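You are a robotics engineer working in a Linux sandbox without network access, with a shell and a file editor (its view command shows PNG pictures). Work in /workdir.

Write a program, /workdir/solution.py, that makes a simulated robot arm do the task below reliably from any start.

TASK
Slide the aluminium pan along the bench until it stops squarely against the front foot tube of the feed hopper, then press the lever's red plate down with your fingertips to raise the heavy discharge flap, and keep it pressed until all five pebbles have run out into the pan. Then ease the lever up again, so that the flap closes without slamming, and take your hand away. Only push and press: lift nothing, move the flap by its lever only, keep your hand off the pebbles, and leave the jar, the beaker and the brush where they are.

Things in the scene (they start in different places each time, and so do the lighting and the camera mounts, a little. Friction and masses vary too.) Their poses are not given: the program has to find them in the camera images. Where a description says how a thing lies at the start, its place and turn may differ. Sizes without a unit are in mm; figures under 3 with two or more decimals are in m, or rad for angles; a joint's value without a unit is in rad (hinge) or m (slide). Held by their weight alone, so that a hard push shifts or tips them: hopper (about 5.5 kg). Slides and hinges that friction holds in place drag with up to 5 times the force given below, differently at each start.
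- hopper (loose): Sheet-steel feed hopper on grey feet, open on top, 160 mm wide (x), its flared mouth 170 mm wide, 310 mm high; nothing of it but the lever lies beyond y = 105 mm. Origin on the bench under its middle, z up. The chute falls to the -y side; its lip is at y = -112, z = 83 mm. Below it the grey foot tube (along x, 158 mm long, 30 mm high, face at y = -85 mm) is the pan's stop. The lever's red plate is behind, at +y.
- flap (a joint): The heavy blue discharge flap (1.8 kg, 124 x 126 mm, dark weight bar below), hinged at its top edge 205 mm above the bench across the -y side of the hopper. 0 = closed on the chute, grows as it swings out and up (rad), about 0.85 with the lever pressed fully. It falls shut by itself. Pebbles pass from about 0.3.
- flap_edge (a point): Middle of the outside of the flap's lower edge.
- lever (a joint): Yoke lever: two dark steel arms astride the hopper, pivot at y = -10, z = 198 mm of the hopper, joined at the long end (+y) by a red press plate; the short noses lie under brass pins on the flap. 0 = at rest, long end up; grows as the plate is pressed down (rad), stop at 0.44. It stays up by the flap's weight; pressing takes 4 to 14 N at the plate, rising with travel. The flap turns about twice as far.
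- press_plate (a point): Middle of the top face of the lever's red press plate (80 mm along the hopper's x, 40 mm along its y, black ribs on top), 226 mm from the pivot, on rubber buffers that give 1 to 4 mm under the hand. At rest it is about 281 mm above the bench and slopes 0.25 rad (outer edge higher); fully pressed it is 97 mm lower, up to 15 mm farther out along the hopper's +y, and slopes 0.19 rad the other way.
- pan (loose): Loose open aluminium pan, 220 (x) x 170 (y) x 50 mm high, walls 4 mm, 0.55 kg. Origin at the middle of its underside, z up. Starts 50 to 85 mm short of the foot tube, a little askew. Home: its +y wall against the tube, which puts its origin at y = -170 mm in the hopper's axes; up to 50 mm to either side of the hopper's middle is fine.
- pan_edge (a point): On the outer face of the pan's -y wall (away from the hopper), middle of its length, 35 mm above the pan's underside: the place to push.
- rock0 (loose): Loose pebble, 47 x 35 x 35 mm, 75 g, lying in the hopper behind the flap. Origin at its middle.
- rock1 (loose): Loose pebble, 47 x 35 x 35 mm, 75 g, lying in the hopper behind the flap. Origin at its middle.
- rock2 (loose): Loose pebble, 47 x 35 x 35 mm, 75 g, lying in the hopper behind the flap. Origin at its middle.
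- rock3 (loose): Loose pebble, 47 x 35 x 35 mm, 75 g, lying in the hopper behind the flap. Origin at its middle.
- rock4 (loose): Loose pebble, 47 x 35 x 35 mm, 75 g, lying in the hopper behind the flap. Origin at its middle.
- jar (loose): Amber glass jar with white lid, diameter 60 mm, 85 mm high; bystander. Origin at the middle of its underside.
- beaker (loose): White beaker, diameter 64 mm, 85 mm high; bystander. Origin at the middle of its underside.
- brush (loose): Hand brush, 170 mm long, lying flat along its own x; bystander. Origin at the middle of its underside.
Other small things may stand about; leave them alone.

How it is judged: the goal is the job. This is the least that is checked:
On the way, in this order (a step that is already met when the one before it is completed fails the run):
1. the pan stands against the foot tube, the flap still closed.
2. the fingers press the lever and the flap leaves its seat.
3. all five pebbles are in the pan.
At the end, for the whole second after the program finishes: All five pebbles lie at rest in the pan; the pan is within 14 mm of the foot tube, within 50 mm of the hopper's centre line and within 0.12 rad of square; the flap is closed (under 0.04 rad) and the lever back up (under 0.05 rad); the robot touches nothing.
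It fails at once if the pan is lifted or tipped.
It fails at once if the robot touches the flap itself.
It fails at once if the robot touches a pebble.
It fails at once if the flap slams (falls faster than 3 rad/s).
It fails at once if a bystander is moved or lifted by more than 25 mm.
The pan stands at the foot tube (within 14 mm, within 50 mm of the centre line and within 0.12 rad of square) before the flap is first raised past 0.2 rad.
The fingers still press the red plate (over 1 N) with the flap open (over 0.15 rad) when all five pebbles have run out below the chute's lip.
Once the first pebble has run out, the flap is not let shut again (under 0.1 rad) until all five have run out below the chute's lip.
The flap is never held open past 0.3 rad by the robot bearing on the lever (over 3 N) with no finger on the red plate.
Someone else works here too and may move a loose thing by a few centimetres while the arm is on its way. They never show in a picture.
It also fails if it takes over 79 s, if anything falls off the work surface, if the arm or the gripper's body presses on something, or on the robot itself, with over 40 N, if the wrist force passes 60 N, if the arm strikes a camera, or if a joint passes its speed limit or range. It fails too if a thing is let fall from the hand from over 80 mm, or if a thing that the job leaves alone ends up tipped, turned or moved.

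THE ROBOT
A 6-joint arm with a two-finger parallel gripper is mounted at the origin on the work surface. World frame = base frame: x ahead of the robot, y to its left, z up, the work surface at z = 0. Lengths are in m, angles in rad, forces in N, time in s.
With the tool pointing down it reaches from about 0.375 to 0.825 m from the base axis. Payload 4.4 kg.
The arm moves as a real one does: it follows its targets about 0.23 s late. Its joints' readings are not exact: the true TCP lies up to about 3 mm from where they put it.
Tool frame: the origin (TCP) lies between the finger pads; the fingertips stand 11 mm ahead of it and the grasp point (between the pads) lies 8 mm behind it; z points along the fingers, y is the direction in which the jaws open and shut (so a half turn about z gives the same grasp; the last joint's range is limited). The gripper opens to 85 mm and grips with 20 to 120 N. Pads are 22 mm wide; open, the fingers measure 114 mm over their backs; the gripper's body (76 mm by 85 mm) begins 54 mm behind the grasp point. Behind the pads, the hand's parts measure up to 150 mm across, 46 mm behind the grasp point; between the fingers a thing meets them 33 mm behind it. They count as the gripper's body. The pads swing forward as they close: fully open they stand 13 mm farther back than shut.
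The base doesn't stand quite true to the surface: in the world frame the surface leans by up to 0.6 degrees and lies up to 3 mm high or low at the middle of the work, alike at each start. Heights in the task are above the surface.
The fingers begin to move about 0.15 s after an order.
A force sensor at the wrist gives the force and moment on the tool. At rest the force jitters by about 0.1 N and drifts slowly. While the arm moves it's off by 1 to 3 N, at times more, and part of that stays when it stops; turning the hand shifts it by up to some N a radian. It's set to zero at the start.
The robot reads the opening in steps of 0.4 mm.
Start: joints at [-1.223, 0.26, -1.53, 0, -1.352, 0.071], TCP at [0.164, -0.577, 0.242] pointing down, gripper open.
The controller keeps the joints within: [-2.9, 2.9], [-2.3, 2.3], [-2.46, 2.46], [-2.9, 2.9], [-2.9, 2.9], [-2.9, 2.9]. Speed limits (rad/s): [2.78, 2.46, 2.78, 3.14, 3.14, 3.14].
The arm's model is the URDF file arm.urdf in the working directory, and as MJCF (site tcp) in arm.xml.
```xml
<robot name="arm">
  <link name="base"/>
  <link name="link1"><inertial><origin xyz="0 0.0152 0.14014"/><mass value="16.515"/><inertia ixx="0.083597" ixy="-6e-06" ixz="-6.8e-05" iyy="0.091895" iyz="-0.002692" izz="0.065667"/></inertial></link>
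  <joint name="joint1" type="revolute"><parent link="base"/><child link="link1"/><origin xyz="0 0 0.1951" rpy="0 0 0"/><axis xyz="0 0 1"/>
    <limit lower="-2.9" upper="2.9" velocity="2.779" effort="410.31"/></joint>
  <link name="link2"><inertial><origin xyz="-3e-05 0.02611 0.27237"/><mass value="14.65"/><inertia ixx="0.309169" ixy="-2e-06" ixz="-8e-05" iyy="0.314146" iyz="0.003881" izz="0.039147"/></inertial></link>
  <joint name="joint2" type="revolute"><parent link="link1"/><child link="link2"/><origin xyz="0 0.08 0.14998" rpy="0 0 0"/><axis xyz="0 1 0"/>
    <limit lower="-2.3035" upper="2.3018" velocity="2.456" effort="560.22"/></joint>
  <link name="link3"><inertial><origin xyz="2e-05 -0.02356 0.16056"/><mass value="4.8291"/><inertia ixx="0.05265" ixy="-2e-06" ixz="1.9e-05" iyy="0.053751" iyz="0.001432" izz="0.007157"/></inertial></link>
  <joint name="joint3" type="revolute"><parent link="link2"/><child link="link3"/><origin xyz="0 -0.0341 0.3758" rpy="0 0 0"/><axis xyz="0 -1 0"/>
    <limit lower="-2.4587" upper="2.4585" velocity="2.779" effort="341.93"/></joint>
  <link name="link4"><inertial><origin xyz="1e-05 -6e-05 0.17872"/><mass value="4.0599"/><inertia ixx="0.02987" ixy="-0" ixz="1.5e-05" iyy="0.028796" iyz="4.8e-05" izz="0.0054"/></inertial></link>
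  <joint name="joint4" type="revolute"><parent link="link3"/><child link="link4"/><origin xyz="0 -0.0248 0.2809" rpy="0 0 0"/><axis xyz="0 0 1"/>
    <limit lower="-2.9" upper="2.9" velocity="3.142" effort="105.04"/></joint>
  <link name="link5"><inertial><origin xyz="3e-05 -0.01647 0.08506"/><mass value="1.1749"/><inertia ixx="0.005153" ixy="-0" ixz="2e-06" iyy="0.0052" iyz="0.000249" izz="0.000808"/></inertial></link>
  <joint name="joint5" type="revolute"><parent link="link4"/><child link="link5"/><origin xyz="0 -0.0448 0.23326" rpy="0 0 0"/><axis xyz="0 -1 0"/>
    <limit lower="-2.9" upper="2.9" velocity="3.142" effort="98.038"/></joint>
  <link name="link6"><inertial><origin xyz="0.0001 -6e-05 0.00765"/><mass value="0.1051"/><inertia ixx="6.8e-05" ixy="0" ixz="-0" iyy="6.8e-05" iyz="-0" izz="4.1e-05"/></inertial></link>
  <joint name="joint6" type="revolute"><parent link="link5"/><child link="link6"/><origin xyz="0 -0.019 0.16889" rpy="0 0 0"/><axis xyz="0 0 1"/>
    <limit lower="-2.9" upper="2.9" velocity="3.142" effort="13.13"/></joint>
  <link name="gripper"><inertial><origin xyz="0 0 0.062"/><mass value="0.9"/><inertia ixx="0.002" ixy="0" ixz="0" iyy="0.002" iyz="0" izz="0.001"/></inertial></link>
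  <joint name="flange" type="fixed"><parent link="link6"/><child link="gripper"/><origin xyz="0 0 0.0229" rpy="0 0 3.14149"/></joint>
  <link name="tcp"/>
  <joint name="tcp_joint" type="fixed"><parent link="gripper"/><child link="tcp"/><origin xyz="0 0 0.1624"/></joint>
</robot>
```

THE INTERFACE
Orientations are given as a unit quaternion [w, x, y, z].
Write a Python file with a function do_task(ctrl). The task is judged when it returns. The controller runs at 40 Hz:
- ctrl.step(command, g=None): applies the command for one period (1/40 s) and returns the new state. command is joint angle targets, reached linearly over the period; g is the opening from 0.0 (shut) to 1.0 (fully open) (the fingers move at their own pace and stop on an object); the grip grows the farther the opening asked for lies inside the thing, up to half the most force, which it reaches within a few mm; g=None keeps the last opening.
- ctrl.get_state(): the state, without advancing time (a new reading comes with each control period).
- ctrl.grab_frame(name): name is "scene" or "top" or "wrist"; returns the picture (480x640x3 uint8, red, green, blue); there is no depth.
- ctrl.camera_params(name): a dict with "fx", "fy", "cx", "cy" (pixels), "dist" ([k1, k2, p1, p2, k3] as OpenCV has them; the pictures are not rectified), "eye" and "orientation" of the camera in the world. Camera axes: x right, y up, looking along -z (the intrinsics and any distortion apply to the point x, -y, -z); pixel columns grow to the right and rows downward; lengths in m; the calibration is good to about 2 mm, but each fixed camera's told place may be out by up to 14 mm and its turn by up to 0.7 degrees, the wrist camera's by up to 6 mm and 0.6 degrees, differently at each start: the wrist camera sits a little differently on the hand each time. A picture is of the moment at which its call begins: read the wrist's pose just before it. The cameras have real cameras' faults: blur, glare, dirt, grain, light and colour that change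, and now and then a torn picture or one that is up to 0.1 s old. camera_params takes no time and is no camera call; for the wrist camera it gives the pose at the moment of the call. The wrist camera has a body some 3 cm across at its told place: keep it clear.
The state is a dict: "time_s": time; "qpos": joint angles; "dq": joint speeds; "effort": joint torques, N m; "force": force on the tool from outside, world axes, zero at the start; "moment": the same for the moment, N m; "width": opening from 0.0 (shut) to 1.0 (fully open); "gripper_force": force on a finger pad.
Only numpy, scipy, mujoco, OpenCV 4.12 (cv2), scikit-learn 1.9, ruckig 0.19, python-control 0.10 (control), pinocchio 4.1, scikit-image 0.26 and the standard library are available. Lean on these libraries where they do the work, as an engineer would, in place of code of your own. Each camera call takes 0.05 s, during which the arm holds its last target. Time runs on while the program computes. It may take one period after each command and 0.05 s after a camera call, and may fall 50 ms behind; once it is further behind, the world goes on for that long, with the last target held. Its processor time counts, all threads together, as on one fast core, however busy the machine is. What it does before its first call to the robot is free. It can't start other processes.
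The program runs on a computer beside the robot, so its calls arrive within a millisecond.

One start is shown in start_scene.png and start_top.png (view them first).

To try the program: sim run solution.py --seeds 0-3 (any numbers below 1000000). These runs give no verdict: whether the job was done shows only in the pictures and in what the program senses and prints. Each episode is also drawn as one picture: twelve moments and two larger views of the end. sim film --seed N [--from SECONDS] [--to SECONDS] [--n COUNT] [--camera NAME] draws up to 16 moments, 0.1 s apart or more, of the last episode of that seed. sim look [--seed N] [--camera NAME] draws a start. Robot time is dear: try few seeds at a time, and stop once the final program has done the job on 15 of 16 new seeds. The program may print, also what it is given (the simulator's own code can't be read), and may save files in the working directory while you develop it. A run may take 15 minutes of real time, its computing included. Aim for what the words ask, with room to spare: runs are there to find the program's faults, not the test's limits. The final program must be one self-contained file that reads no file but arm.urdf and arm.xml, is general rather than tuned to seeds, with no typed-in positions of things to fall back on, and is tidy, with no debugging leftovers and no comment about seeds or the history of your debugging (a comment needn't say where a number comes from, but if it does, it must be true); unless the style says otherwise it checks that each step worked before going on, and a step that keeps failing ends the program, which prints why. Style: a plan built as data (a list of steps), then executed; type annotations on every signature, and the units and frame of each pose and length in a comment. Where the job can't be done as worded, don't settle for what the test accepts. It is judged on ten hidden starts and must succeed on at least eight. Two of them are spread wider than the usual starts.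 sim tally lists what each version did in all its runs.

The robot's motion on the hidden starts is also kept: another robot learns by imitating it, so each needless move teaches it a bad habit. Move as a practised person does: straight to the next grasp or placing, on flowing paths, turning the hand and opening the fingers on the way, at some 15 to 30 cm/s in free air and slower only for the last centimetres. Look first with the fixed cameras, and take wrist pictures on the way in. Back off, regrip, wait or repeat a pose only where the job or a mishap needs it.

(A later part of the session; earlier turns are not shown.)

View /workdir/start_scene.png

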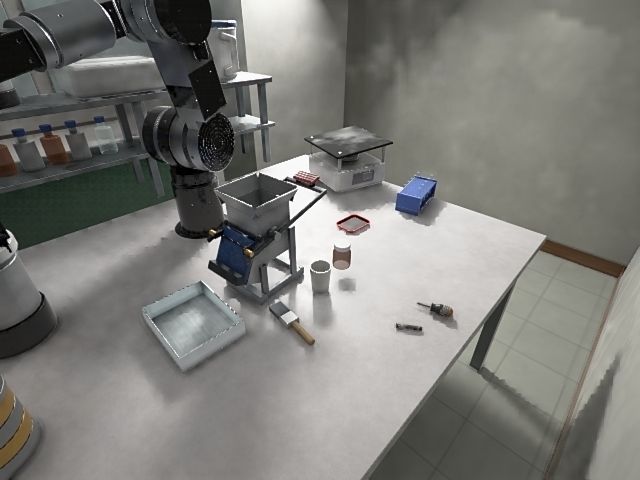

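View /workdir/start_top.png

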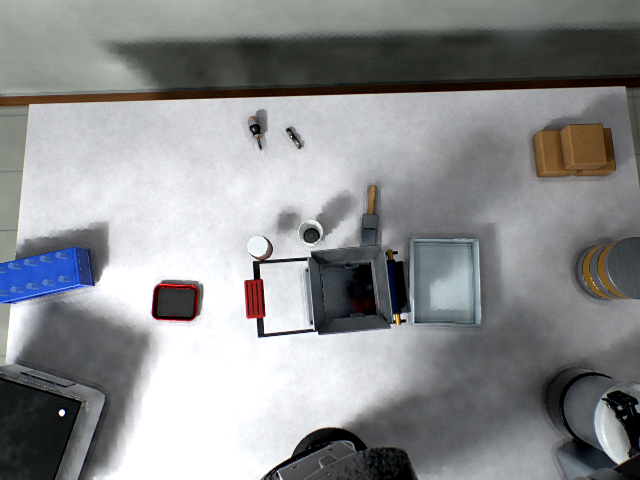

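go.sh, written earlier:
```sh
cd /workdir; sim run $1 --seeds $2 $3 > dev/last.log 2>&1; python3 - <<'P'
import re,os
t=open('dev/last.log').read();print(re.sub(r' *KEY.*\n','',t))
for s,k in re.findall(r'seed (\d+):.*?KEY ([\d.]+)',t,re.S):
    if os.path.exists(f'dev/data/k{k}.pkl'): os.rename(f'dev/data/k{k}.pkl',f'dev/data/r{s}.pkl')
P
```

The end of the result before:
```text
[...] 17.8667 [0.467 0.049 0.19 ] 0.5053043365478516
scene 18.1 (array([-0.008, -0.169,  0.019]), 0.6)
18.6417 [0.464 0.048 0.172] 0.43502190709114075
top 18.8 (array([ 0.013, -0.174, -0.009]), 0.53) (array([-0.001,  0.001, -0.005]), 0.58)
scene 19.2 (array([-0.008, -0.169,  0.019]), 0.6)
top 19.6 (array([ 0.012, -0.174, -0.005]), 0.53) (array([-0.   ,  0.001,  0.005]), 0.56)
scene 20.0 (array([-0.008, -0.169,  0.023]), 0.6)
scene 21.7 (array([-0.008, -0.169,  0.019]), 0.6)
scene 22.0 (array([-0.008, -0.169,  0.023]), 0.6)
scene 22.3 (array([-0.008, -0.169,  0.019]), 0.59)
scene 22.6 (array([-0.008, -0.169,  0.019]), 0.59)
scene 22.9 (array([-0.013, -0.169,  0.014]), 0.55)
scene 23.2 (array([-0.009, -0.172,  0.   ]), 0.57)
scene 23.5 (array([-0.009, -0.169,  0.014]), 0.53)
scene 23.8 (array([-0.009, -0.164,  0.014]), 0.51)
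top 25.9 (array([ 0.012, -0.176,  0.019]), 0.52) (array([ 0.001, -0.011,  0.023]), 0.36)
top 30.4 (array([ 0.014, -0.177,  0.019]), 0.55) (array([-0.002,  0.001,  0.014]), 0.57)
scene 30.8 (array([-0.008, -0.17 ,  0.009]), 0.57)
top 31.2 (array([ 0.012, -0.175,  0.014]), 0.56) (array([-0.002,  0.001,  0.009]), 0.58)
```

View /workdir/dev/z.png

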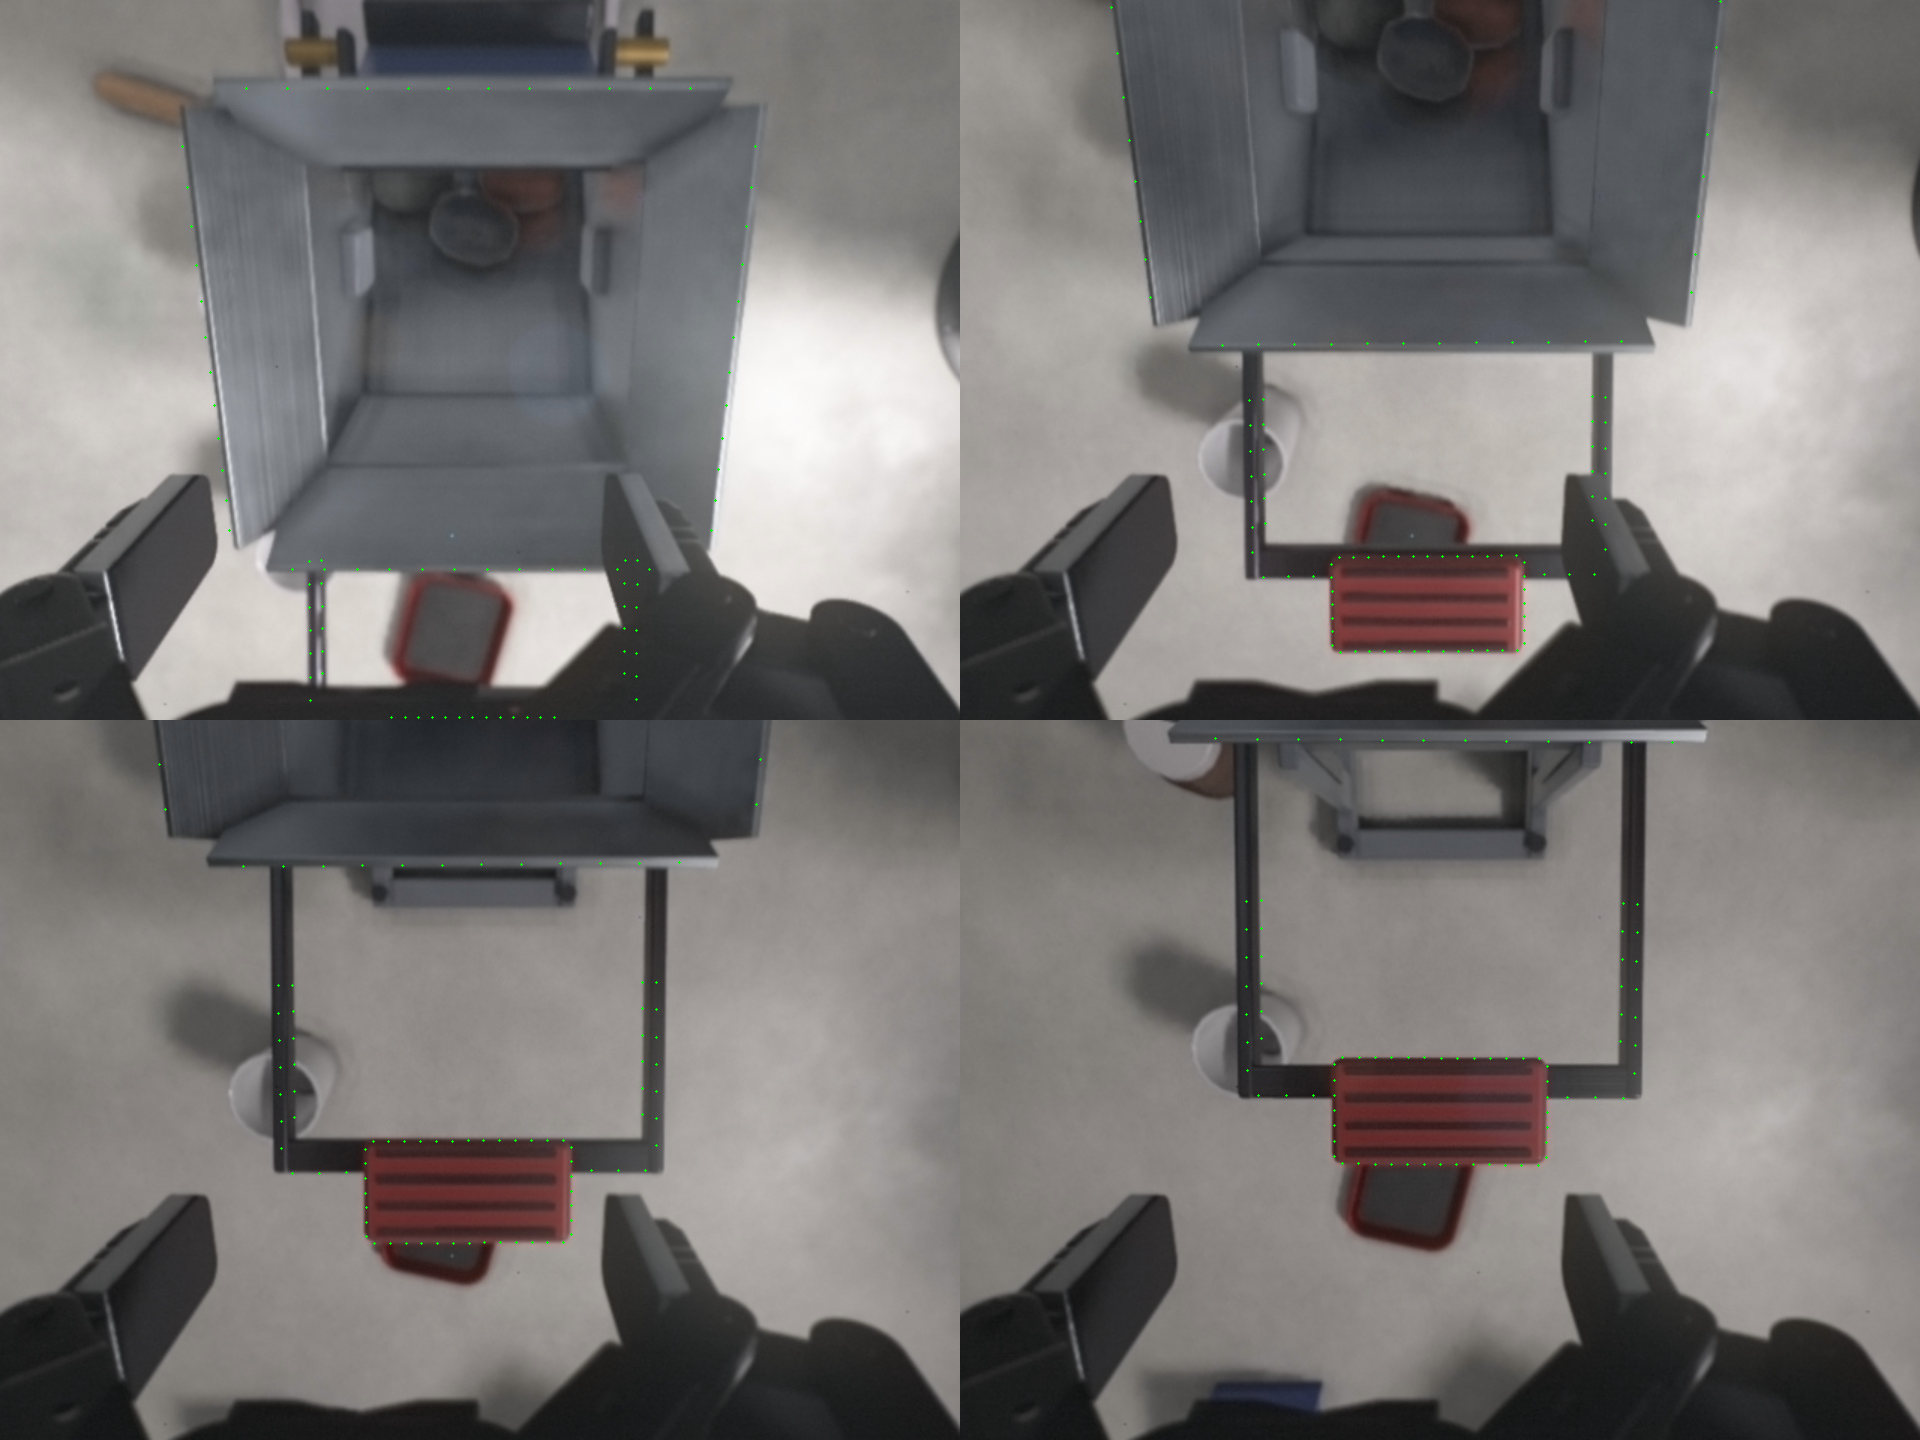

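```bash
cd /workdir; cat > solution.py <<'E'
"""Push the pan against the hopper's foot tube, then hold the lever until the pebbles are out.

Units: lengths in m, angles in rad, forces in N, time in s, unless a comment says px.
Frames: "world" is the robot's base frame; "hopper" and "pan" are those things' own frames
(origin on the bench under the middle, z up; the chute points along the hopper's -y).
A Pose is (x, y, yaw) of a thing on the bench. A Hand is (x, y, z, yaw) of the TCP, tool
pointing down; at yaw 0 the jaws open along world x and the wrist camera is on the -y side.
"""

from dataclasses import dataclass, field
from typing import Any, Callable, Optional

import cv2
import mujoco
import numpy as np
from numpy.typing import ArrayLike
from ruckig import InputParameter, OutputParameter, Ruckig
from scipy.interpolate import BSpline, interp1d
from scipy.spatial.transform import Rotation

Array = np.ndarray
Pose = np.ndarray  # (x m, y m, yaw rad), world frame unless stated
Hand = np.ndarray  # (x m, y m, z m, yaw rad), world frame
Model = Callable[[Array], Array]  # camera place -> edge marks seen from there (m, thing's frame)

cv2.setNumThreads(1)

# Pan: m, pan frame.
PAN_HALF = np.array([0.110, 0.085])
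PAN_HEIGHT = 0.050
PAN_WALL = 0.004

# Hopper: m and rad, hopper frame.
PAN_HOME_Y = -0.170  # the pan's origin when it stands against the foot tube
PIVOT = np.array([0.0, -0.010, 0.198])
PLATE = np.array([0.0, 0.200, 0.281])  # middle of the red plate's top, lever at rest
PLATE_SLOPE = 0.25
LEVER_CLEAR = -0.07  # lever angle at which the fingertips are just off the resting plate
LEVER_OPEN = 0.39  # flap wide open, lever a little short of its stop
PEBBLES = 5
PEBBLE_RADIUS = 0.019  # m

# Robot.
PERIOD = 0.025  # s
LAG = 0.23  # s
TOOL_DOWN = np.array([[0.0, -1.0, 0.0], [-1.0, 0.0, 0.0], [0.0, 0.0, -1.0]])  # tool axes in the world
TIP_AHEAD = 0.011  # m, tool frame: fingertips beyond the TCP
PAD_HALF = 0.011  # m, tool frame: half a pad's width
FINGER_SPAN_HALF = 0.057  # m, tool frame: back of an open finger
ARM_SPAN = 0.870  # m, shoulder to wrist with the elbow still a little bent
OPEN, SHUT = 1.0, 0.0

# Motion.
PUSH_Z = 0.025  # m, world: TCP height when pushing the pan
STANDOFF = 0.022  # m, between pads and pan when the hand comes down behind it
LOOK_Z = 0.290  # m, world: TCP height from which the hand swoops down to the pan
CROSS_Z = 0.385  # m, world: TCP height for crossing the hopper
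FREE_SPEED, PUSH_SPEED, LEVER_SPEED = 0.28, 0.06, 0.05  # m/s
NEAR_SPEED, TOUCH_SPEED = 0.04, 0.012  # m/s
ACCELERATION = 0.6  # m/s^2
BRAKING = 3.0  # 1/s: speed allowed per length of path left
BUMP_FORCE, TUBE_FORCE, LEVER_STOP_FORCE = 14.0, 7.0, 22.0  # N

# Vision.
GOOD_FIT = 0.33  # least edge agreement (0 to 1) of a believable fit
TRIES = 3


class StepFailed(Exception):
    """A step's check did not pass; the message says why."""


# ---------------------------------------------------------------------------- geometry


def turn(yaw: float) -> Array:
    """Rotation matrix for `yaw` (rad) about z."""
    c, s = np.cos(yaw), np.sin(yaw)
    return np.array([[c, -s, 0.0], [s, c, 0.0], [0.0, 0.0, 1.0]])


def to_world(frame: Pose, points: ArrayLike) -> Array:
    """Points (m) given in `frame`, in the world."""
    return np.asarray(points) @ turn(frame[2]).T + [frame[0], frame[1], 0.0]


def to_local(frame: Pose, points: ArrayLike) -> Array:
    """Points (m) given in the world, in `frame`."""
    return (np.asarray(points) - [frame[0], frame[1], 0.0]) @ turn(frame[2])


def compose(frame: Pose, pose: ArrayLike) -> Pose:
    """A pose given in `frame`, in the world."""
    return frame + turn(frame[2]) @ np.asarray(pose)


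def relative(frame: Pose, pose: Pose) -> Pose:
    """A pose given in the world, in `frame`."""
    return turn(frame[2]).T @ (pose - frame)


def hand_at(frame: Pose, point: ArrayLike) -> Hand:
    """The hand square to `frame` with its TCP at `point` (m, in `frame`)."""
    return np.append(to_world(frame, point), frame[2])


def on_plate(lever: float) -> Array:
    """TCP (m, hopper frame) with the shut fingertips on the plate at lever angle `lever` (rad)."""
    middle = PIVOT + Rotation.from_euler("x", -lever).apply(PLATE - PIVOT)
    return middle + [0.0, 0.0, TIP_AHEAD + PAD_HALF * abs(np.sin(PLATE_SLOPE - lever))]


# ---------------------------------------------------------------------------- edge models


def rectangle(half: ArrayLike, z: float) -> Array:
    """The four sides of a level rectangle about the origin: half sizes and height in m."""
    corners = np.c_[np.array([[-1, -1], [1, -1], [1, 1], [-1, 1]]) * half, np.full(4, z)]
    return np.stack([corners, np.roll(corners, -1, axis=0)], axis=1)


def marks_on(lines: Array, spacing: float = 0.012) -> Array:
    """Marks `spacing` (m) apart along lines; a mark is a point and one just farther along."""
    marks = []
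    for a, b in lines:
        count = max(2, round(np.linalg.norm(b - a) / spacing))
        at = a + np.outer((np.arange(count) + 0.5) / count, b - a)
        marks.append(np.stack([at, at + 1e-3 * (b - a)], axis=1))
    return np.concatenate(marks)


def hopper_model(eye: Array) -> Array:
    """Marks (m, hopper frame) on mouth, resting yoke and plate; alike for any `eye` above."""
    tilt = Rotation.from_euler("x", PLATE_SLOPE).as_matrix()
    plate = rectangle([0.040, 0.020], 0.0) @ tilt.T + PLATE
    half = np.array([
        [[0.086, -0.070, 0.310], [0.086, 0.070, 0.310]],  # mouth, side
        [[0.000, 0.082, 0.310], [0.070, 0.082, 0.310]],  # mouth, back
        [[0.000, -0.081, 0.310], [0.070, -0.081, 0.310]],  # mouth, front
        [[0.081, 0.115, 0.237], [0.081, 0.198, 0.259]],  # lever arm, outer edge
        [[0.074, 0.115, 0.237], [0.074, 0.185, 0.255]],  # lever arm, inner edge
        [[0.048, 0.201, 0.260], [0.080, 0.201, 0.260]],  # cross bar, outer edge
        [[0.048, 0.188, 0.256], [0.072, 0.188, 0.256]],  # cross bar, inner edge
    ])
    return np.concatenate([marks_on(plate, 0.006), marks_on(half), marks_on(half * [-1, 1, 1])])


def pan_model(eye: Array) -> Array:
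    """Marks (m, pan frame) on those edges of the pan that show from `eye` (m, pan frame)."""
    inner = PAN_HALF - PAN_WALL
    rim = marks_on(np.concatenate([rectangle(PAN_HALF, PAN_HEIGHT), rectangle(inner, PAN_HEIGHT)]))
    foot = marks_on(rectangle(PAN_HALF, 0.0))
    toward_eye = foot[:, 0] + 1e-3 * (eye - foot[:, 0])
    floor = marks_on(rectangle(inner, PAN_WALL))
    at_rim = floor[:, 0] + (eye - floor[:, 0]) * (PAN_HEIGHT - PAN_WALL) / (eye[2] - PAN_WALL)
    return np.concatenate([
        rim,
        foot[(np.abs(toward_eye[:, :2]) > PAN_HALF).any(axis=1)],
        floor[(np.abs(at_rim[:, :2]) < inner).all(axis=1)],
    ])


# ---------------------------------------------------------------------------- vision


class View:
    """One undistorted picture, the camera's pose and the picture's edges."""

    def __init__(self, camera: str, params: dict[str, Any], image: Array, opening: float) -> None:
        lens = np.array([[params["fx"], 0, params["cx"]], [0, params["fy"], params["cy"]], [0, 0, 1]])
        if np.any(params["dist"]):
            image = cv2.undistort(image, lens, np.asarray(params["dist"], float))
        if camera == "wrist":
            image = cv2.pyrDown(image)
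            lens = np.diag([0.5, 0.5, 1.0]) @ lens
        axes = Rotation.from_quat(params["orientation"], scalar_first=True).as_matrix() * [1, -1, -1]
        self.camera = camera
        self.image = image
        self.focal = lens[0, 0]  # px
        self.eye = np.asarray(params["eye"], float)  # m, world
        self.matrix = lens @ axes.T  # world direction -> homogeneous px
        self.clear = np.ones(image.shape[:2], np.float32)
        if camera == "wrist":  # the gripper fills the bottom of the picture (px, half size)
            self.clear[140:] = 0.0
            self.clear[140:216, 84:186] = float(opening > 0.9)
        self.edges = self.edge_field() * self.clear[..., None]

    def edge_field(self) -> Array:
        """Per pixel (cos, sin) of twice the gradient's angle, fading out where it is only grain."""
        grey = cv2.GaussianBlur(cv2.cvtColor(self.image, cv2.COLOR_RGB2GRAY).astype(np.float32), (0, 0), 0.7)
        gx, gy = cv2.Scharr(grey, -1, 1, 0, scale=1 / 32), cv2.Scharr(grey, -1, 0, 1, scale=1 / 32)
        size = cv2.magnitude(gx, gy) + 1e-6
        grain = 0.5 + 2.0 * float(np.median(size[::6, ::6]))
        scale = 1 / (size * (size + grain))
        return cv2.merge([(gx * gx - gy * gy) * scale, 2 * gx * gy * scale])

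    def project(self, points: Array) -> Array:
        """Pixels (px) of points (m, world)."""
        rays = (points - self.eye) @ self.matrix.T
        return rays[..., :2] / np.maximum(rays[..., 2:], 1e-3)

    def locate(self, pixel: Array, z: float) -> Array:
        """The point (m, world) at height `z` (m) that shows at `pixel` (px)."""
        ray = np.linalg.solve(self.matrix, np.append(pixel, 1.0))
        return self.eye + ray * (z - self.eye[2]) / ray[2]

    def share_seen(self, points: Array) -> float:
        """The share of points (m, world) that fall in the clear part of the picture."""
        pixels = self.project(points).astype(np.float32)[None]
        return float(cv2.remap(self.clear, pixels, None, cv2.INTER_NEAREST).mean())


def ticks(reach: float, step: float) -> Array:
    """Multiples of `step` that span -reach to reach."""
    count = int(np.ceil(reach / step - 1e-6))
    return np.arange(-count, count + 1) * step


def search(view: View, marks: Array, pose: Pose, reach: float, swing: float, step: float) -> tuple[Pose, float]:
    """The pose whose marks agree best with the picture's edges, and that agreement.

    Tries a grid `step` (m) apart within `reach` (m, world) and `swing` (rad) of `pose`.
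    """
    distance = np.linalg.norm(to_world(pose, marks[:, 0].mean(axis=0)) - view.eye)  # m
    width = 2 * int(0.75 * step * view.focal / distance + 0.25) + 1  # px
    edges = cv2.blur(view.edges, (width, width))
    shifts = np.stack(np.meshgrid(ticks(reach, step), ticks(reach, step)), axis=-1).reshape(-1, 2)
    yaws = ticks(swing, step / 0.12)
    shifted = (shifts @ view.matrix[:, :2].T).astype(np.float32)
    table = np.empty((len(yaws), len(shifts)))
    for row, yaw in enumerate(yaws):
        placed = to_world(pose + [0.0, 0.0, yaw], marks)
        along = np.diff(view.project(placed), axis=1)[:, 0]
        doubled = 2 * np.arctan2(along[:, 1], along[:, 0])
        across = -np.stack([np.cos(doubled), np.sin(doubled)], axis=1).astype(np.float32)
        rays = ((placed[:, 0] - view.eye) @ view.matrix.T).astype(np.float32)
        u, v, w = (shifted[:, k, None] + rays[:, k] for k in range(3))
        w = np.maximum(w, 1e-3)
        table[row] = cv2.remap(edges, u / w, v / w, cv2.INTER_LINEAR).reshape(len(shifts), -1) @ across.ravel()
    row, column = np.unravel_index(table.argmax(), table.shape)
    return pose + [*shifts[column], yaws[row]], float(table[row, column]) / len(marks)


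def fit(view: View, model: Model, guess: Pose, reach: float, swing: float) -> tuple[Pose, float]:
    """Coarse-to-fine fit within `reach` (m, world) and `swing` (rad) of `guess`: pose, agreement."""
    marks = model(to_local(guess, view.eye))
    if view.share_seen(to_world(guess, marks[:, 0])) < 0.35:
        return guess, 0.0
    middle = marks[:, 0].mean(axis=0) * [1, 1, 0]  # m, thing's frame: the search turns about this
    marks = marks - middle
    pose, _ = search(view, marks[::2], compose(guess, middle), reach, swing, 0.005)
    pose, _ = search(view, marks, pose, 0.008, 0.06, 0.0016)
    pose, agreement = search(view, marks, pose, 0.002, 0.015, 0.0005)
    return compose(pose, -middle), agreement / max(view.share_seen(to_world(pose, marks[:, 0])), 0.4)


def find_hopper(view: View) -> tuple[Pose, float]:
    """Try the hopper, turned every way, on each solid red patch: the best pose and agreement."""
    r, g, b = cv2.split(cv2.GaussianBlur(view.image, (0, 0), 1.5).astype(np.float32))
    red = (r - np.maximum(g, b) - np.abs(g - b)) / (r + 20) > 0.09
    solid = cv2.morphologyEx(red.astype(np.uint8), cv2.MORPH_OPEN, np.ones((9, 9), np.uint8))
    _, _, stats, centres = cv2.connectedComponentsWithStats(solid)
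    plate = PLATE * [1, 1, 0]
    marks = hopper_model(view.eye) - plate
    fits = [(np.zeros(3), 0.0)]
    for patch in 1 + np.argsort(-stats[1:, cv2.CC_STAT_AREA])[:8]:
        spot = view.locate(centres[patch], PLATE[2]) * [1, 1, 0]
        pose, _ = search(view, marks, spot, 0.025, np.pi, 0.005)
        fits.append(fit(view, hopper_model, compose(pose, -plate), 0.02, 0.1))
    return max(fits, key=lambda found: found[1])


@dataclass
class Track:
    """Where a thing stands: the top camera follows it, the wrist camera corrects the top's error."""

    model: Model
    top: Pose  # as the top camera last saw it
    top_error: Array = field(default_factory=lambda: np.zeros(3))  # m, m, rad, world: true minus top
    errors: list[Array] = field(default_factory=list)  # single measurements of top_error
    sightings: list[tuple[str, Pose]] = field(default_factory=list)

    @property
    def pose(self) -> Pose:
        """Median of the last three sightings, which outvotes one stale or torn picture."""
        latest = ([("top", self.top)] * 3 + self.sightings)[-3:]
        return np.median([pose + self.top_error * (camera == "top") for camera, pose in latest], axis=0)

    def update(self, view: View) -> bool:
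        """Look for the thing around where it was; says whether it was seen."""
        pose, agreement = fit(view, self.model, self.pose, 0.07, 0.2)
        if agreement < GOOD_FIT:
            return False
        self.sightings.append((view.camera, pose))
        if view.camera == "top":
            self.top = pose
        else:
            self.errors.append(pose - self.top)
            self.top_error = np.median(self.errors, axis=0)
        return True


# ---------------------------------------------------------------------------- motion


class Curve:
    """A smooth path from the first hand pose to the last that rounds the corners between."""

    def __init__(self, corners: list[Hand]) -> None:
        degree = min(2, len(corners) - 1)
        knots = np.pad(np.linspace(0, 1, len(corners) - degree + 1), degree, mode="edge")
        hands = BSpline(knots, np.array(corners), degree)(np.linspace(0, 1, 400))
        pieces = np.linalg.norm(np.diff(hands, axis=0) * [1, 1, 1, 0.15], axis=1)  # m; 1 rad counts 0.15 m
        lengths = np.append(0.0, np.cumsum(pieces + 1e-9))
        self.length = float(lengths[-1])  # m
        self.at = interp1d(lengths, hands, axis=0)  # m along the path -> Hand


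class Correction:
    """A shift of the path (m, m, m, rad, world) that follows a changing goal with limited jerk."""

    def __init__(self) -> None:
        self.generator, self.input, self.output = Ruckig(4, PERIOD), InputParameter(4), OutputParameter(4)
        self.input.max_velocity = [0.12, 0.12, 0.12, 0.6]
        self.input.max_acceleration = [0.5, 0.5, 0.5, 2.0]
        self.input.max_jerk = [4.0, 4.0, 4.0, 15.0]

    def step(self, wanted: Array) -> Array:
        """The shift one period farther toward `wanted`."""
        self.input.target_position = wanted.tolist()
        self.generator.update(self.input, self.output)
        self.output.pass_to_input(self.input)
        return np.array(self.output.new_position)


class Robot:
    """The arm, its senses and its Cartesian moves."""

    def __init__(self, ctrl: Any) -> None:
        self.model = mujoco.MjModel.from_xml_path("arm.xml")
        self.data = mujoco.MjData(self.model)
        self.site = self.model.site("tcp").id
        self.ctrl = ctrl
        self.joints = np.array(ctrl.get_state()["qpos"])  # rad, last commanded
        self.target = self.hand()  # Hand, last commanded
        self.speed = 0.0  # m/s along the path
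        self.opening = OPEN

    def tool(self, joints: Array) -> tuple[Array, Array]:
        """The TCP (m, world) and the tool's axes for joint angles (rad)."""
        self.data.qpos[:] = joints
        mujoco.mj_kinematics(self.model, self.data)
        mujoco.mj_comPos(self.model, self.data)
        return self.data.site_xpos[self.site].copy(), self.data.site_xmat[self.site].reshape(3, 3).copy()

    def hand(self) -> Hand:
        """Where the hand is by the joints' readings."""
        place, axes = self.tool(self.ctrl.get_state()["qpos"])
        return np.append(place, Rotation.from_matrix(axes @ TOOL_DOWN.T).as_rotvec()[2])

    def force(self) -> Array:
        """Force on the tool (N, world)."""
        return np.array(self.ctrl.get_state()["force"])

    def time(self) -> float:
        """The controller's clock (s)."""
        return float(self.ctrl.get_state()["time_s"])

    def look(self, camera: str) -> View:
        """Take a picture."""
        opening, params = self.ctrl.get_state()["width"], self.ctrl.camera_params(camera)
        return View(camera, params, self.ctrl.grab_frame(camera), opening)

    def send(self, hand: Hand) -> None:
        """Command `hand` for one period, drawn in toward the base if it is out of reach."""
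        place = hand[:3].copy()
        place[:2] *= min(1.0, np.sqrt(ARM_SPAN**2 - place[2] ** 2) / np.linalg.norm(place[:2]))
        wanted = turn(hand[3]) @ TOOL_DOWN
        jacobian = np.zeros((6, 6))
        for _ in range(3):
            now, axes = self.tool(self.joints)
            mujoco.mj_jacSite(self.model, self.data, jacobian[:3], jacobian[3:], self.site)
            error = np.append(place - now, Rotation.from_matrix(wanted @ axes.T).as_rotvec())
            change = jacobian.T @ np.linalg.solve(jacobian @ jacobian.T + 1e-5 * np.eye(6), error)
            self.joints = np.clip(self.joints + change, *(0.99 * self.model.jnt_range.T))
        self.target = hand
        self.ctrl.step(self.joints, self.opening)

    def hold(self, seconds: float) -> None:
        """Keep the last target for a while."""
        self.speed = 0.0
        for _ in range(round(seconds / PERIOD)):
            self.send(self.target)

    def glide(
        self,
        corners: list[Hand],
        speed: float,
        end_speed: float,
        goal: Optional[Callable[[], Hand]] = None,
        watch: Optional[Callable[[float], None]] = None,
        stop: Optional[Callable[[], bool]] = None,
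    ) -> bool:
        """Move past `corners` to the last of them at `speed`, arriving at `end_speed` (m/s).

        `goal` gives the newest estimate of the last corner, and the path shifts to follow it.
        `watch` is given the path left (m) five times a second and takes one picture.
        `stop` halts the hand where it is; returns whether it did.
        """
        curve, correction = Curve([self.target, *corners]), Correction()
        done, tick = 0.0, 0  # m along the path, commands sent
        wanted = shift = np.zeros(4)
        while done < curve.length or np.abs(wanted - shift)[:3].max() > 0.002:
            # A picture holds the target for two periods: the commands around it make up one each.
            for _ in range(2 if watch and tick > 0 and tick % 6 in (5, 0) else 1):
                off_course = np.linalg.norm((wanted - shift)[:3])  # m; settled before the hand arrives
                room = max(0.0, curve.length - done - 3.0 * off_course)
                allowed = min(speed, end_speed + BRAKING * room)
                self.speed += np.clip(allowed - self.speed, -2 * ACCELERATION * PERIOD, ACCELERATION * PERIOD)
                done = min(curve.length, done + self.speed * PERIOD)
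                shift = correction.step(wanted)
            self.send(curve.at(done) + shift)
            if stop and stop():
                self.target = self.hand()
                self.hold(PERIOD)
                return True
            if watch and tick % 6 == 5:
                watch(curve.length - done)
                if goal:
                    wanted = goal() - corners[-1]
            tick += 1
        return False


# ---------------------------------------------------------------------------- the job


class Job:
    """What is known about the scene, and the steps that act on it."""

    hopper: Track
    pan: Track
    empty_pan: View  # the scene camera's picture from before the lever is pressed
    free_force: Array  # N, world: the sensor's reading just above the plate

    def __init__(self, robot: Robot) -> None:
        self.robot = robot
        self.camera = "top"  # the one last used to follow things
        self.on_lever = False

    def pan_in_hopper(self) -> Pose:
        """The pan's pose in the hopper frame."""
        return relative(self.hopper.pose, self.pan.pose)

    def behind_pan(self) -> Hand:
        """Where the push begins: square to the hopper, the nearer finger STANDOFF from the pan."""
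        x, y, skew = self.pan_in_hopper()
        wall = PAN_HALF[1] / np.cos(skew) + FINGER_SPAN_HALF * abs(np.tan(skew))  # m behind its middle
        return hand_at(self.hopper.pose, [x, y - wall - PAD_HALF - STANDOFF, PUSH_Z])

    def above_plate(self) -> Hand:
        """Where the press begins."""
        return hand_at(self.hopper.pose, on_plate(LEVER_CLEAR))

    def glance(self, wrist_useful: bool) -> View:
        """A picture from the top camera, or from it and the wrist camera by turns."""
        self.camera = "wrist" if wrist_useful and self.camera == "top" else "top"
        return self.robot.look(self.camera)

    def travel(self, corners: list[Hand], goal: Callable[[], Hand], watch: Callable[[float], None]) -> None:
        """Move through free air past `corners` to `goal`; back off upward from any bump."""
        robot = self.robot
        if robot.glide([*corners, goal()], FREE_SPEED, NEAR_SPEED, goal, watch,
                       lambda: robot.speed >= NEAR_SPEED and robot.force()[2] > BUMP_FORCE):
            robot.glide([robot.target + [0, 0, 0.08, 0]], FREE_SPEED, NEAR_SPEED)
            raise StepFailed("the hand met something on its way")

    def check_pan_home(self) -> None:
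        """Fail unless the pan was last seen squarely against the foot tube."""
        x, y, skew = self.pan_in_hopper()
        if PAN_HOME_Y - y > 0.011 or abs(x) > 0.046 or abs(skew) > 0.09:
            raise StepFailed(f"the pan is {1e3 * (PAN_HOME_Y - y):.0f} mm from the tube, "
                             f"{1e3 * x:.0f} mm off centre and {skew:.2f} rad askew")

    def survey(self) -> None:
        """Find the hopper, then the pan before it, in the top camera's picture."""
        view = self.robot.look("top")
        hopper, agreement = find_hopper(view)
        if agreement < GOOD_FIT:
            raise StepFailed("the hopper is not to be seen")
        pan, agreement = fit(view, pan_model, compose(hopper, [0.0, PAN_HOME_Y - 0.07, 0.0]), 0.09, 0.5)
        if agreement < GOOD_FIT:
            raise StepFailed("the pan is not to be seen")
        self.hopper, self.pan = Track(hopper_model, hopper), Track(pan_model, pan)

    def reach_pan(self) -> None:
        """Swoop down behind the pan with open fingers, keeping an eye on it."""
        def watch(left: float) -> None:
            view = self.glance(0.07 < left < 0.45)
            self.pan.update(view)
            if view.camera == "top":
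                self.hopper.update(view)
            if not self.hopper.errors:
                self.hopper.top_error = self.pan.top_error * [1, 1, 0]

        start, above = self.robot.target, self.behind_pan()
        above[2] = LOOK_Z
        if to_local(self.hopper.pose, start[:3])[1] > 0.0:  # coming back from the lever
            above[2] = CROSS_Z
            corners = [np.array([*start[:2], CROSS_Z, start[3]]),
                       hand_at(self.hopper.pose, [0.0, 0.0, CROSS_Z]), above]
        else:
            rise = start + 0.25 * (above - start)
            rise[2] = LOOK_Z
            corners = [rise, above]
        self.robot.opening = OPEN
        seen = len(self.pan.sightings)
        self.travel([*corners, self.behind_pan() + [0, 0, 0.06, 0]], self.behind_pan, watch)
        if len(self.pan.sightings) < seen + 3:
            raise StepFailed("lost sight of the pan")

    def push_pan(self) -> None:
        """Push with both fingers, which squares the pan, until the foot tube is felt."""
        robot, hopper = self.robot, self.hopper.pose
        x, y, _ = self.pan_in_hopper()
        gap = max(0.0, PAN_HOME_Y - y)  # m, pan to tube
        x_home = x - np.clip(x - np.clip(x, -0.015, 0.015), -0.45 * gap, 0.45 * gap)  # m, hopper frame
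        y_home = PAN_HOME_Y - PAN_HALF[1] - PAD_HALF  # m, hopper frame: TCP with the pan at the tube
        x_hand, y_hand, _ = to_local(hopper, robot.target[:3])
        forward, readings = turn(hopper[2])[:, 1], []

        def blocked() -> bool:
            readings.append(-robot.force() @ forward)
            return readings[-1] - np.median(readings[:20]) > TUBE_FORCE

        slide = [hand_at(hopper, [x_hand, min(y_hand + STANDOFF, y_home - 0.012), PUSH_Z]),
                 hand_at(hopper, [x_home, y_home - 0.006, PUSH_Z])]
        creep = [hand_at(hopper, [x_home, y_home + 0.030, PUSH_Z])]
        felt = (robot.glide(slide, PUSH_SPEED, TOUCH_SPEED, stop=blocked)
                or robot.glide(creep, TOUCH_SPEED, TOUCH_SPEED, stop=blocked))
        short = y_home - to_local(hopper, robot.target[:3])[1]  # m
        robot.glide([robot.target - 0.008 * np.append(forward, 0.0)], PUSH_SPEED, PUSH_SPEED)
        if not felt:
            raise StepFailed("the foot tube was not felt")
        if short > 0.025:
            raise StepFailed(f"the pan stuck {1e3 * short:.0f} mm short of the foot tube")

    def reach_plate(self) -> None:
        """Arc over the hopper to the plate, shutting the fingers and checking the pan on the way."""
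        def watch(left: float) -> None:
            if left < 0.20:
                self.robot.opening = SHUT
            view = self.robot.look("wrist") if left > 0.10 else self.glance(True)
            self.pan.update(view)
            if view.camera == "wrist":
                self.hopper.update(view)

        hopper = self.hopper.pose
        x, y, _ = to_local(hopper, self.robot.target[:3])
        route = [[x, y - 0.012, 0.06], [x, -0.23, CROSS_Z], [0.0, 0.0, CROSS_Z],
                 [0.0, on_plate(LEVER_CLEAR)[1] - 0.01, CROSS_Z]]  # m, hopper frame
        seen = len(self.hopper.errors)
        self.travel([hand_at(hopper, point) for point in route], self.above_plate, watch)
        if len(self.hopper.errors) < seen + 2:
            raise StepFailed("the wrist camera did not find the lever")
        self.check_pan_home()

    def lever_arc(self, start: float, end: float) -> list[Hand]:
        """Hand poses that follow the plate from lever angle `start` to `end` (rad)."""
        return [hand_at(self.hopper.pose, on_plate(angle)) for angle in np.linspace(start, end, 10)[1:]]

    def pressing_force(self) -> float:
        """How hard the fingers press down (N)."""
        return float(self.robot.force()[2] - self.free_force[2])

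    def press_lever(self) -> None:
        """Take the plate down along its arc until the flap is wide open."""
        robot = self.robot
        self.free_force = robot.force()
        self.empty_pan = robot.look("scene")
        self.on_lever = True
        robot.glide(self.lever_arc(LEVER_CLEAR, LEVER_OPEN), LEVER_SPEED, TOUCH_SPEED,
                    stop=lambda: self.pressing_force() > LEVER_STOP_FORCE)
        if robot.target[2] > on_plate(0.3)[2]:
            raise StepFailed("the lever stuck before the flap was open")
        if self.pressing_force() < 3.0:
            raise StepFailed("the fingers do not feel the plate")

    def await_pebbles(self) -> None:
        """Keep the lever down until the pebbles lie in the pan."""
        for _ in range(3):
            self.robot.look("scene"); self.robot.look("top"); self.robot.hold(0.15)

    def release_lever(self) -> None:
        """Let the plate rise under the fingers until the flap is shut, then lift the hand away."""
        def watch(left: float) -> None:
            self.pan.update(robot.look("top"))

        robot = self.robot
        arc = [hand for hand in self.lever_arc(LEVER_OPEN, LEVER_CLEAR) if hand[2] > robot.target[2]]
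        robot.glide(arc or [self.above_plate()], LEVER_SPEED, LEVER_SPEED)
        self.on_lever = False
        robot.glide([robot.target + [0, 0, 0.07, 0]], FREE_SPEED, TOUCH_SPEED, watch=watch)
        robot.hold(LAG)

    def confirm(self) -> None:
        """Check that the lever is up and that the pebbles have not knocked the pan away."""
        if not self.hopper.update(self.robot.look("wrist")):
            raise StepFailed("the lever is not back up")
        self.check_pan_home()


@dataclass(frozen=True)
class Step:
    """One entry of the plan."""

    name: str
    run: Callable[[Job], None]
    retry_from: Optional[str]  # the step to go back to if this one fails; None: give up


PLAN = [
    Step("survey", Job.survey, "survey"),
    Step("reach pan", Job.reach_pan, "reach pan"),
    Step("push pan", Job.push_pan, "reach pan"),
    Step("reach plate", Job.reach_plate, "reach pan"),
    Step("press lever", Job.press_lever, None),
    Step("await pebbles", Job.await_pebbles, None),
    Step("release lever", Job.release_lever, None),
    Step("confirm", Job.confirm, "confirm"),
]


def execute(plan: list[Step], job: Job) -> bool:
    """Run the steps in order, going back after a failure; says whether all were done."""
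    names = [step.name for step in plan]
    failures = dict.fromkeys(names, 0)
    index = 0
    while index < len(plan):
        step = plan[index]
        try:
            step.run(job)
            index += 1
        except StepFailed as reason:
            failures[step.name] += 1
            if step.retry_from is None or failures[step.name] >= TRIES:
                print(f"Gave up at '{step.name}': {reason}.")
                return False
            print(f"'{step.name}' failed: {reason}. Going back to '{step.retry_from}'.")
            index = names.index(step.retry_from)
    return True


def do_task(ctrl: Any) -> None:
    """Entry point."""
    job = Job(Robot(ctrl))
    if execute(PLAN, job):
        print("Done.")
    elif job.on_lever:
        job.release_lever()
E
cat > dev/tail.py <<'E'

_do=do_task
np.set_printoptions(precision=3,suppress=True,linewidth=200)
def do_task(ctrl):
    global fit
    c=Rec(ctrl);_fit=fit
    def fit(v,m,g,r,s):
        o=_fit(v,m,g,r,s);c.notes.append((c.get_state()['time_s'],v.camera,m.__name__,*o));return o
    def wrap(st):
        def run(j):
            n=len(c.steps)
            try: st.run(j)
            finally:
                F=np.array([s[2]['force'] for s in c.steps[n:]] or [np.zeros(3)])
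                if hasattr(j,'pan'): print('%-13s t=%.1f'%(st.name,j.robot.time()),'hop',j.hopper.pose,'pan',j.pan_in_hopper(),'tcp',to_local(j.hopper.pose,j.robot.target[:3]),'F',np.abs(F).max(0).round(1))
        return Step(st.name,run,st.retry_from)
    P=list(PLAN);PLAN[:]=[wrap(s) for s in P]
    try: _do(c)
    finally: PLAN[:]=P;fit=_fit;c.save()
E
cat > dev/t.sh <<'E'
cd /workdir; cat solution.py dev/rec.py dev/tail.py $3 > dev/w.py; bash dev/go.sh dev/w.py $1 $2
E
bash dev/t.sh 0-2
```

```text
seed 0: stopped at 16.12 s: the arm or the gripper's body pressed on something with over 40 N (gripper body on hopper_c16) (16.12 s, 0.05 s of it while the program computed)
  peaks (forces smoothed over 0.04 s; joint_speed as a share of its limit): {'wrist_N': 58.54, 'joint_speed': 0.32}
  printed:
    survey        t=0.1 hop [ 0.51   0.12  -0.314] pan [ 0.014 -0.229  0.043] tcp [-0.114 -0.769  0.242] F [0. 0. 0.]
    reach pan     t=3.2 hop [ 0.504  0.11  -0.318] pan [ 0.015 -0.232  0.126] tcp [ 0.015 -0.358  0.025] F [2.4 1.8 2.2]
    push pan      t=5.9 hop [ 0.504  0.11  -0.318] pan [ 0.015 -0.232  0.126] tcp [ 0.015 -0.274  0.025] F [ 1.6 11.8  1.5]
    reach plate   t=10.0 hop [ 0.497  0.107 -0.312] pan [ 0.029 -0.091 -0.097] tcp [0.    0.192 0.31 ] F [2.3 9.2 2. ]
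    'reach plate' failed: the pan is -79 mm from the tube, 29 mm off centre and -0.10 rad askew. Going back to 'reach pan'.
    reach pan     t=14.9 hop [ 0.495  0.103 -0.319] pan [ 0.02   0.08  -0.074] tcp [ 0.022 -0.149  0.128] F [12.7 44.6 36.3]
    'reach pan' failed: the hand met something on its way. Going back to 'reach pan'.
seed 1: ran (19.6 s, 0.1 s of it while the program computed)
  peaks (forces smoothed over 0.04 s; joint_speed as a share of its limit): {'wrist_N': 14.87, 'joint_speed': 0.26}
  printed:
    survey        t=0.1 hop [0.582 0.113 0.274] pan [-0.012 -0.229 -0.008] tcp [-0.589 -0.551  0.242] F [0. 0. 0.]
    reach pan     t=3.9 hop [0.606 0.079 0.27 ] pan [-0.002 -0.237 -0.04 ] tcp [-0.002 -0.357  0.025] F [2.  2.1 2.4]
    push pan      t=8.1 hop [0.606 0.079 0.27 ] pan [-0.002 -0.237 -0.04 ] tcp [-0.002 -0.255  0.025] F [ 5.  10.6  2.5]
    reach plate   t=11.6 hop [0.6   0.105 0.289] pan [-0.013 -0.098  0.014] tcp [0.    0.194 0.31 ] F [4.1 7.5 2.5]
    press lever   t=14.0 hop [0.6   0.105 0.289] pan [-0.013 -0.098  0.014] tcp [0.    0.216 0.207] F [ 1.9  7.7 13.2]
    await pebbles t=14.8 hop [0.6   0.105 0.289] pan [-0.013 -0.098  0.014] tcp [0.    0.216 0.207] F [ 1.5  6.5 13.7]
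    release lever t=18.1 hop [0.6   0.105 0.289] pan [-0.011 -0.105  0.019] tcp [0.    0.194 0.38 ] F [ 7.1  9.9 13.5]
    confirm       t=18.2 hop [0.599 0.104 0.293] pan [-0.01  -0.104  0.015] tcp [0.002 0.194 0.38 ] F [0. 0. 0.]
    Done.
seed 2: ran (20.8 s, 0.12 s of it while the program computed)
  peaks (forces smoothed over 0.04 s; joint_speed as a share of its limit): {'wrist_N': 15.63, 'joint_speed': 0.3}
  printed:
    survey        t=0.1 hop [ 0.552 -0.01  -0.269] pan [ 0.01  -0.238 -0.106] tcp [-0.223 -0.65   0.242] F [0. 0. 0.]
    reach pan     t=2.9 hop [ 0.531 -0.027 -0.265] pan [ 0.009 -0.238 -0.022] tcp [ 0.009 -0.358  0.025] F [1.9 2.  2.6]
    push pan      t=4.0 hop [ 0.531 -0.027 -0.265] pan [ 0.009 -0.238 -0.022] tcp [ 0.009 -0.326  0.026] F [0.8 8.7 2.8]
    'push pan' failed: the pan stuck 52 mm short of the foot tube. Going back to 'reach pan'.
    reach pan     t=6.4 hop [ 0.531 -0.014 -0.261] pan [-0.    -0.233 -0.068] tcp [-0.    -0.355  0.025] F [2.3 2.2 2.9]
    push pan      t=9.0 hop [ 0.531 -0.014 -0.261] pan [-0.    -0.233 -0.068] tcp [-0.    -0.274  0.025] F [ 7.1 18.   2.7]
    reach plate   t=12.8 hop [ 0.534 -0.026 -0.283] pan [-0.002 -0.109  0.068] tcp [0.001 0.193 0.31 ] F [ 2.6 13.2  2.9]
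    press lever   t=15.2 hop [ 0.534 -0.026 -0.283] pan [-0.002 -0.109  0.068] tcp [0.    0.216 0.207] F [ 5.   5.4 13. ]
    await pebbles t=15.9 hop [ 0.534 -0.026 -0.283] pan [-0.002 -0.109  0.068] tcp [0.    0.216 0.207] F [ 4.   3.5 13.5]
    release lever t=19.3 hop [ 0.534 -0.026 -0.283] pan [-0.002 -0.11   0.067] tcp [-0.     0.194  0.38 ] F [ 8.7  7.9 13.6]
    confirm       t=19.4 hop [ 0.538 -0.01  -0.267] pan [-0.003 -0.126  0.051] tcp [0.003 0.177 0.38 ] F [0. 0. 0.]
    Done.
seed 0 drawn, picture: /workdir/pics/film_21_0.png
seed 1 drawn, picture: /workdir/pics/film_21_1.png
seed 2 drawn, picture: /workdir/pics/film_21_2.png
3 run
```

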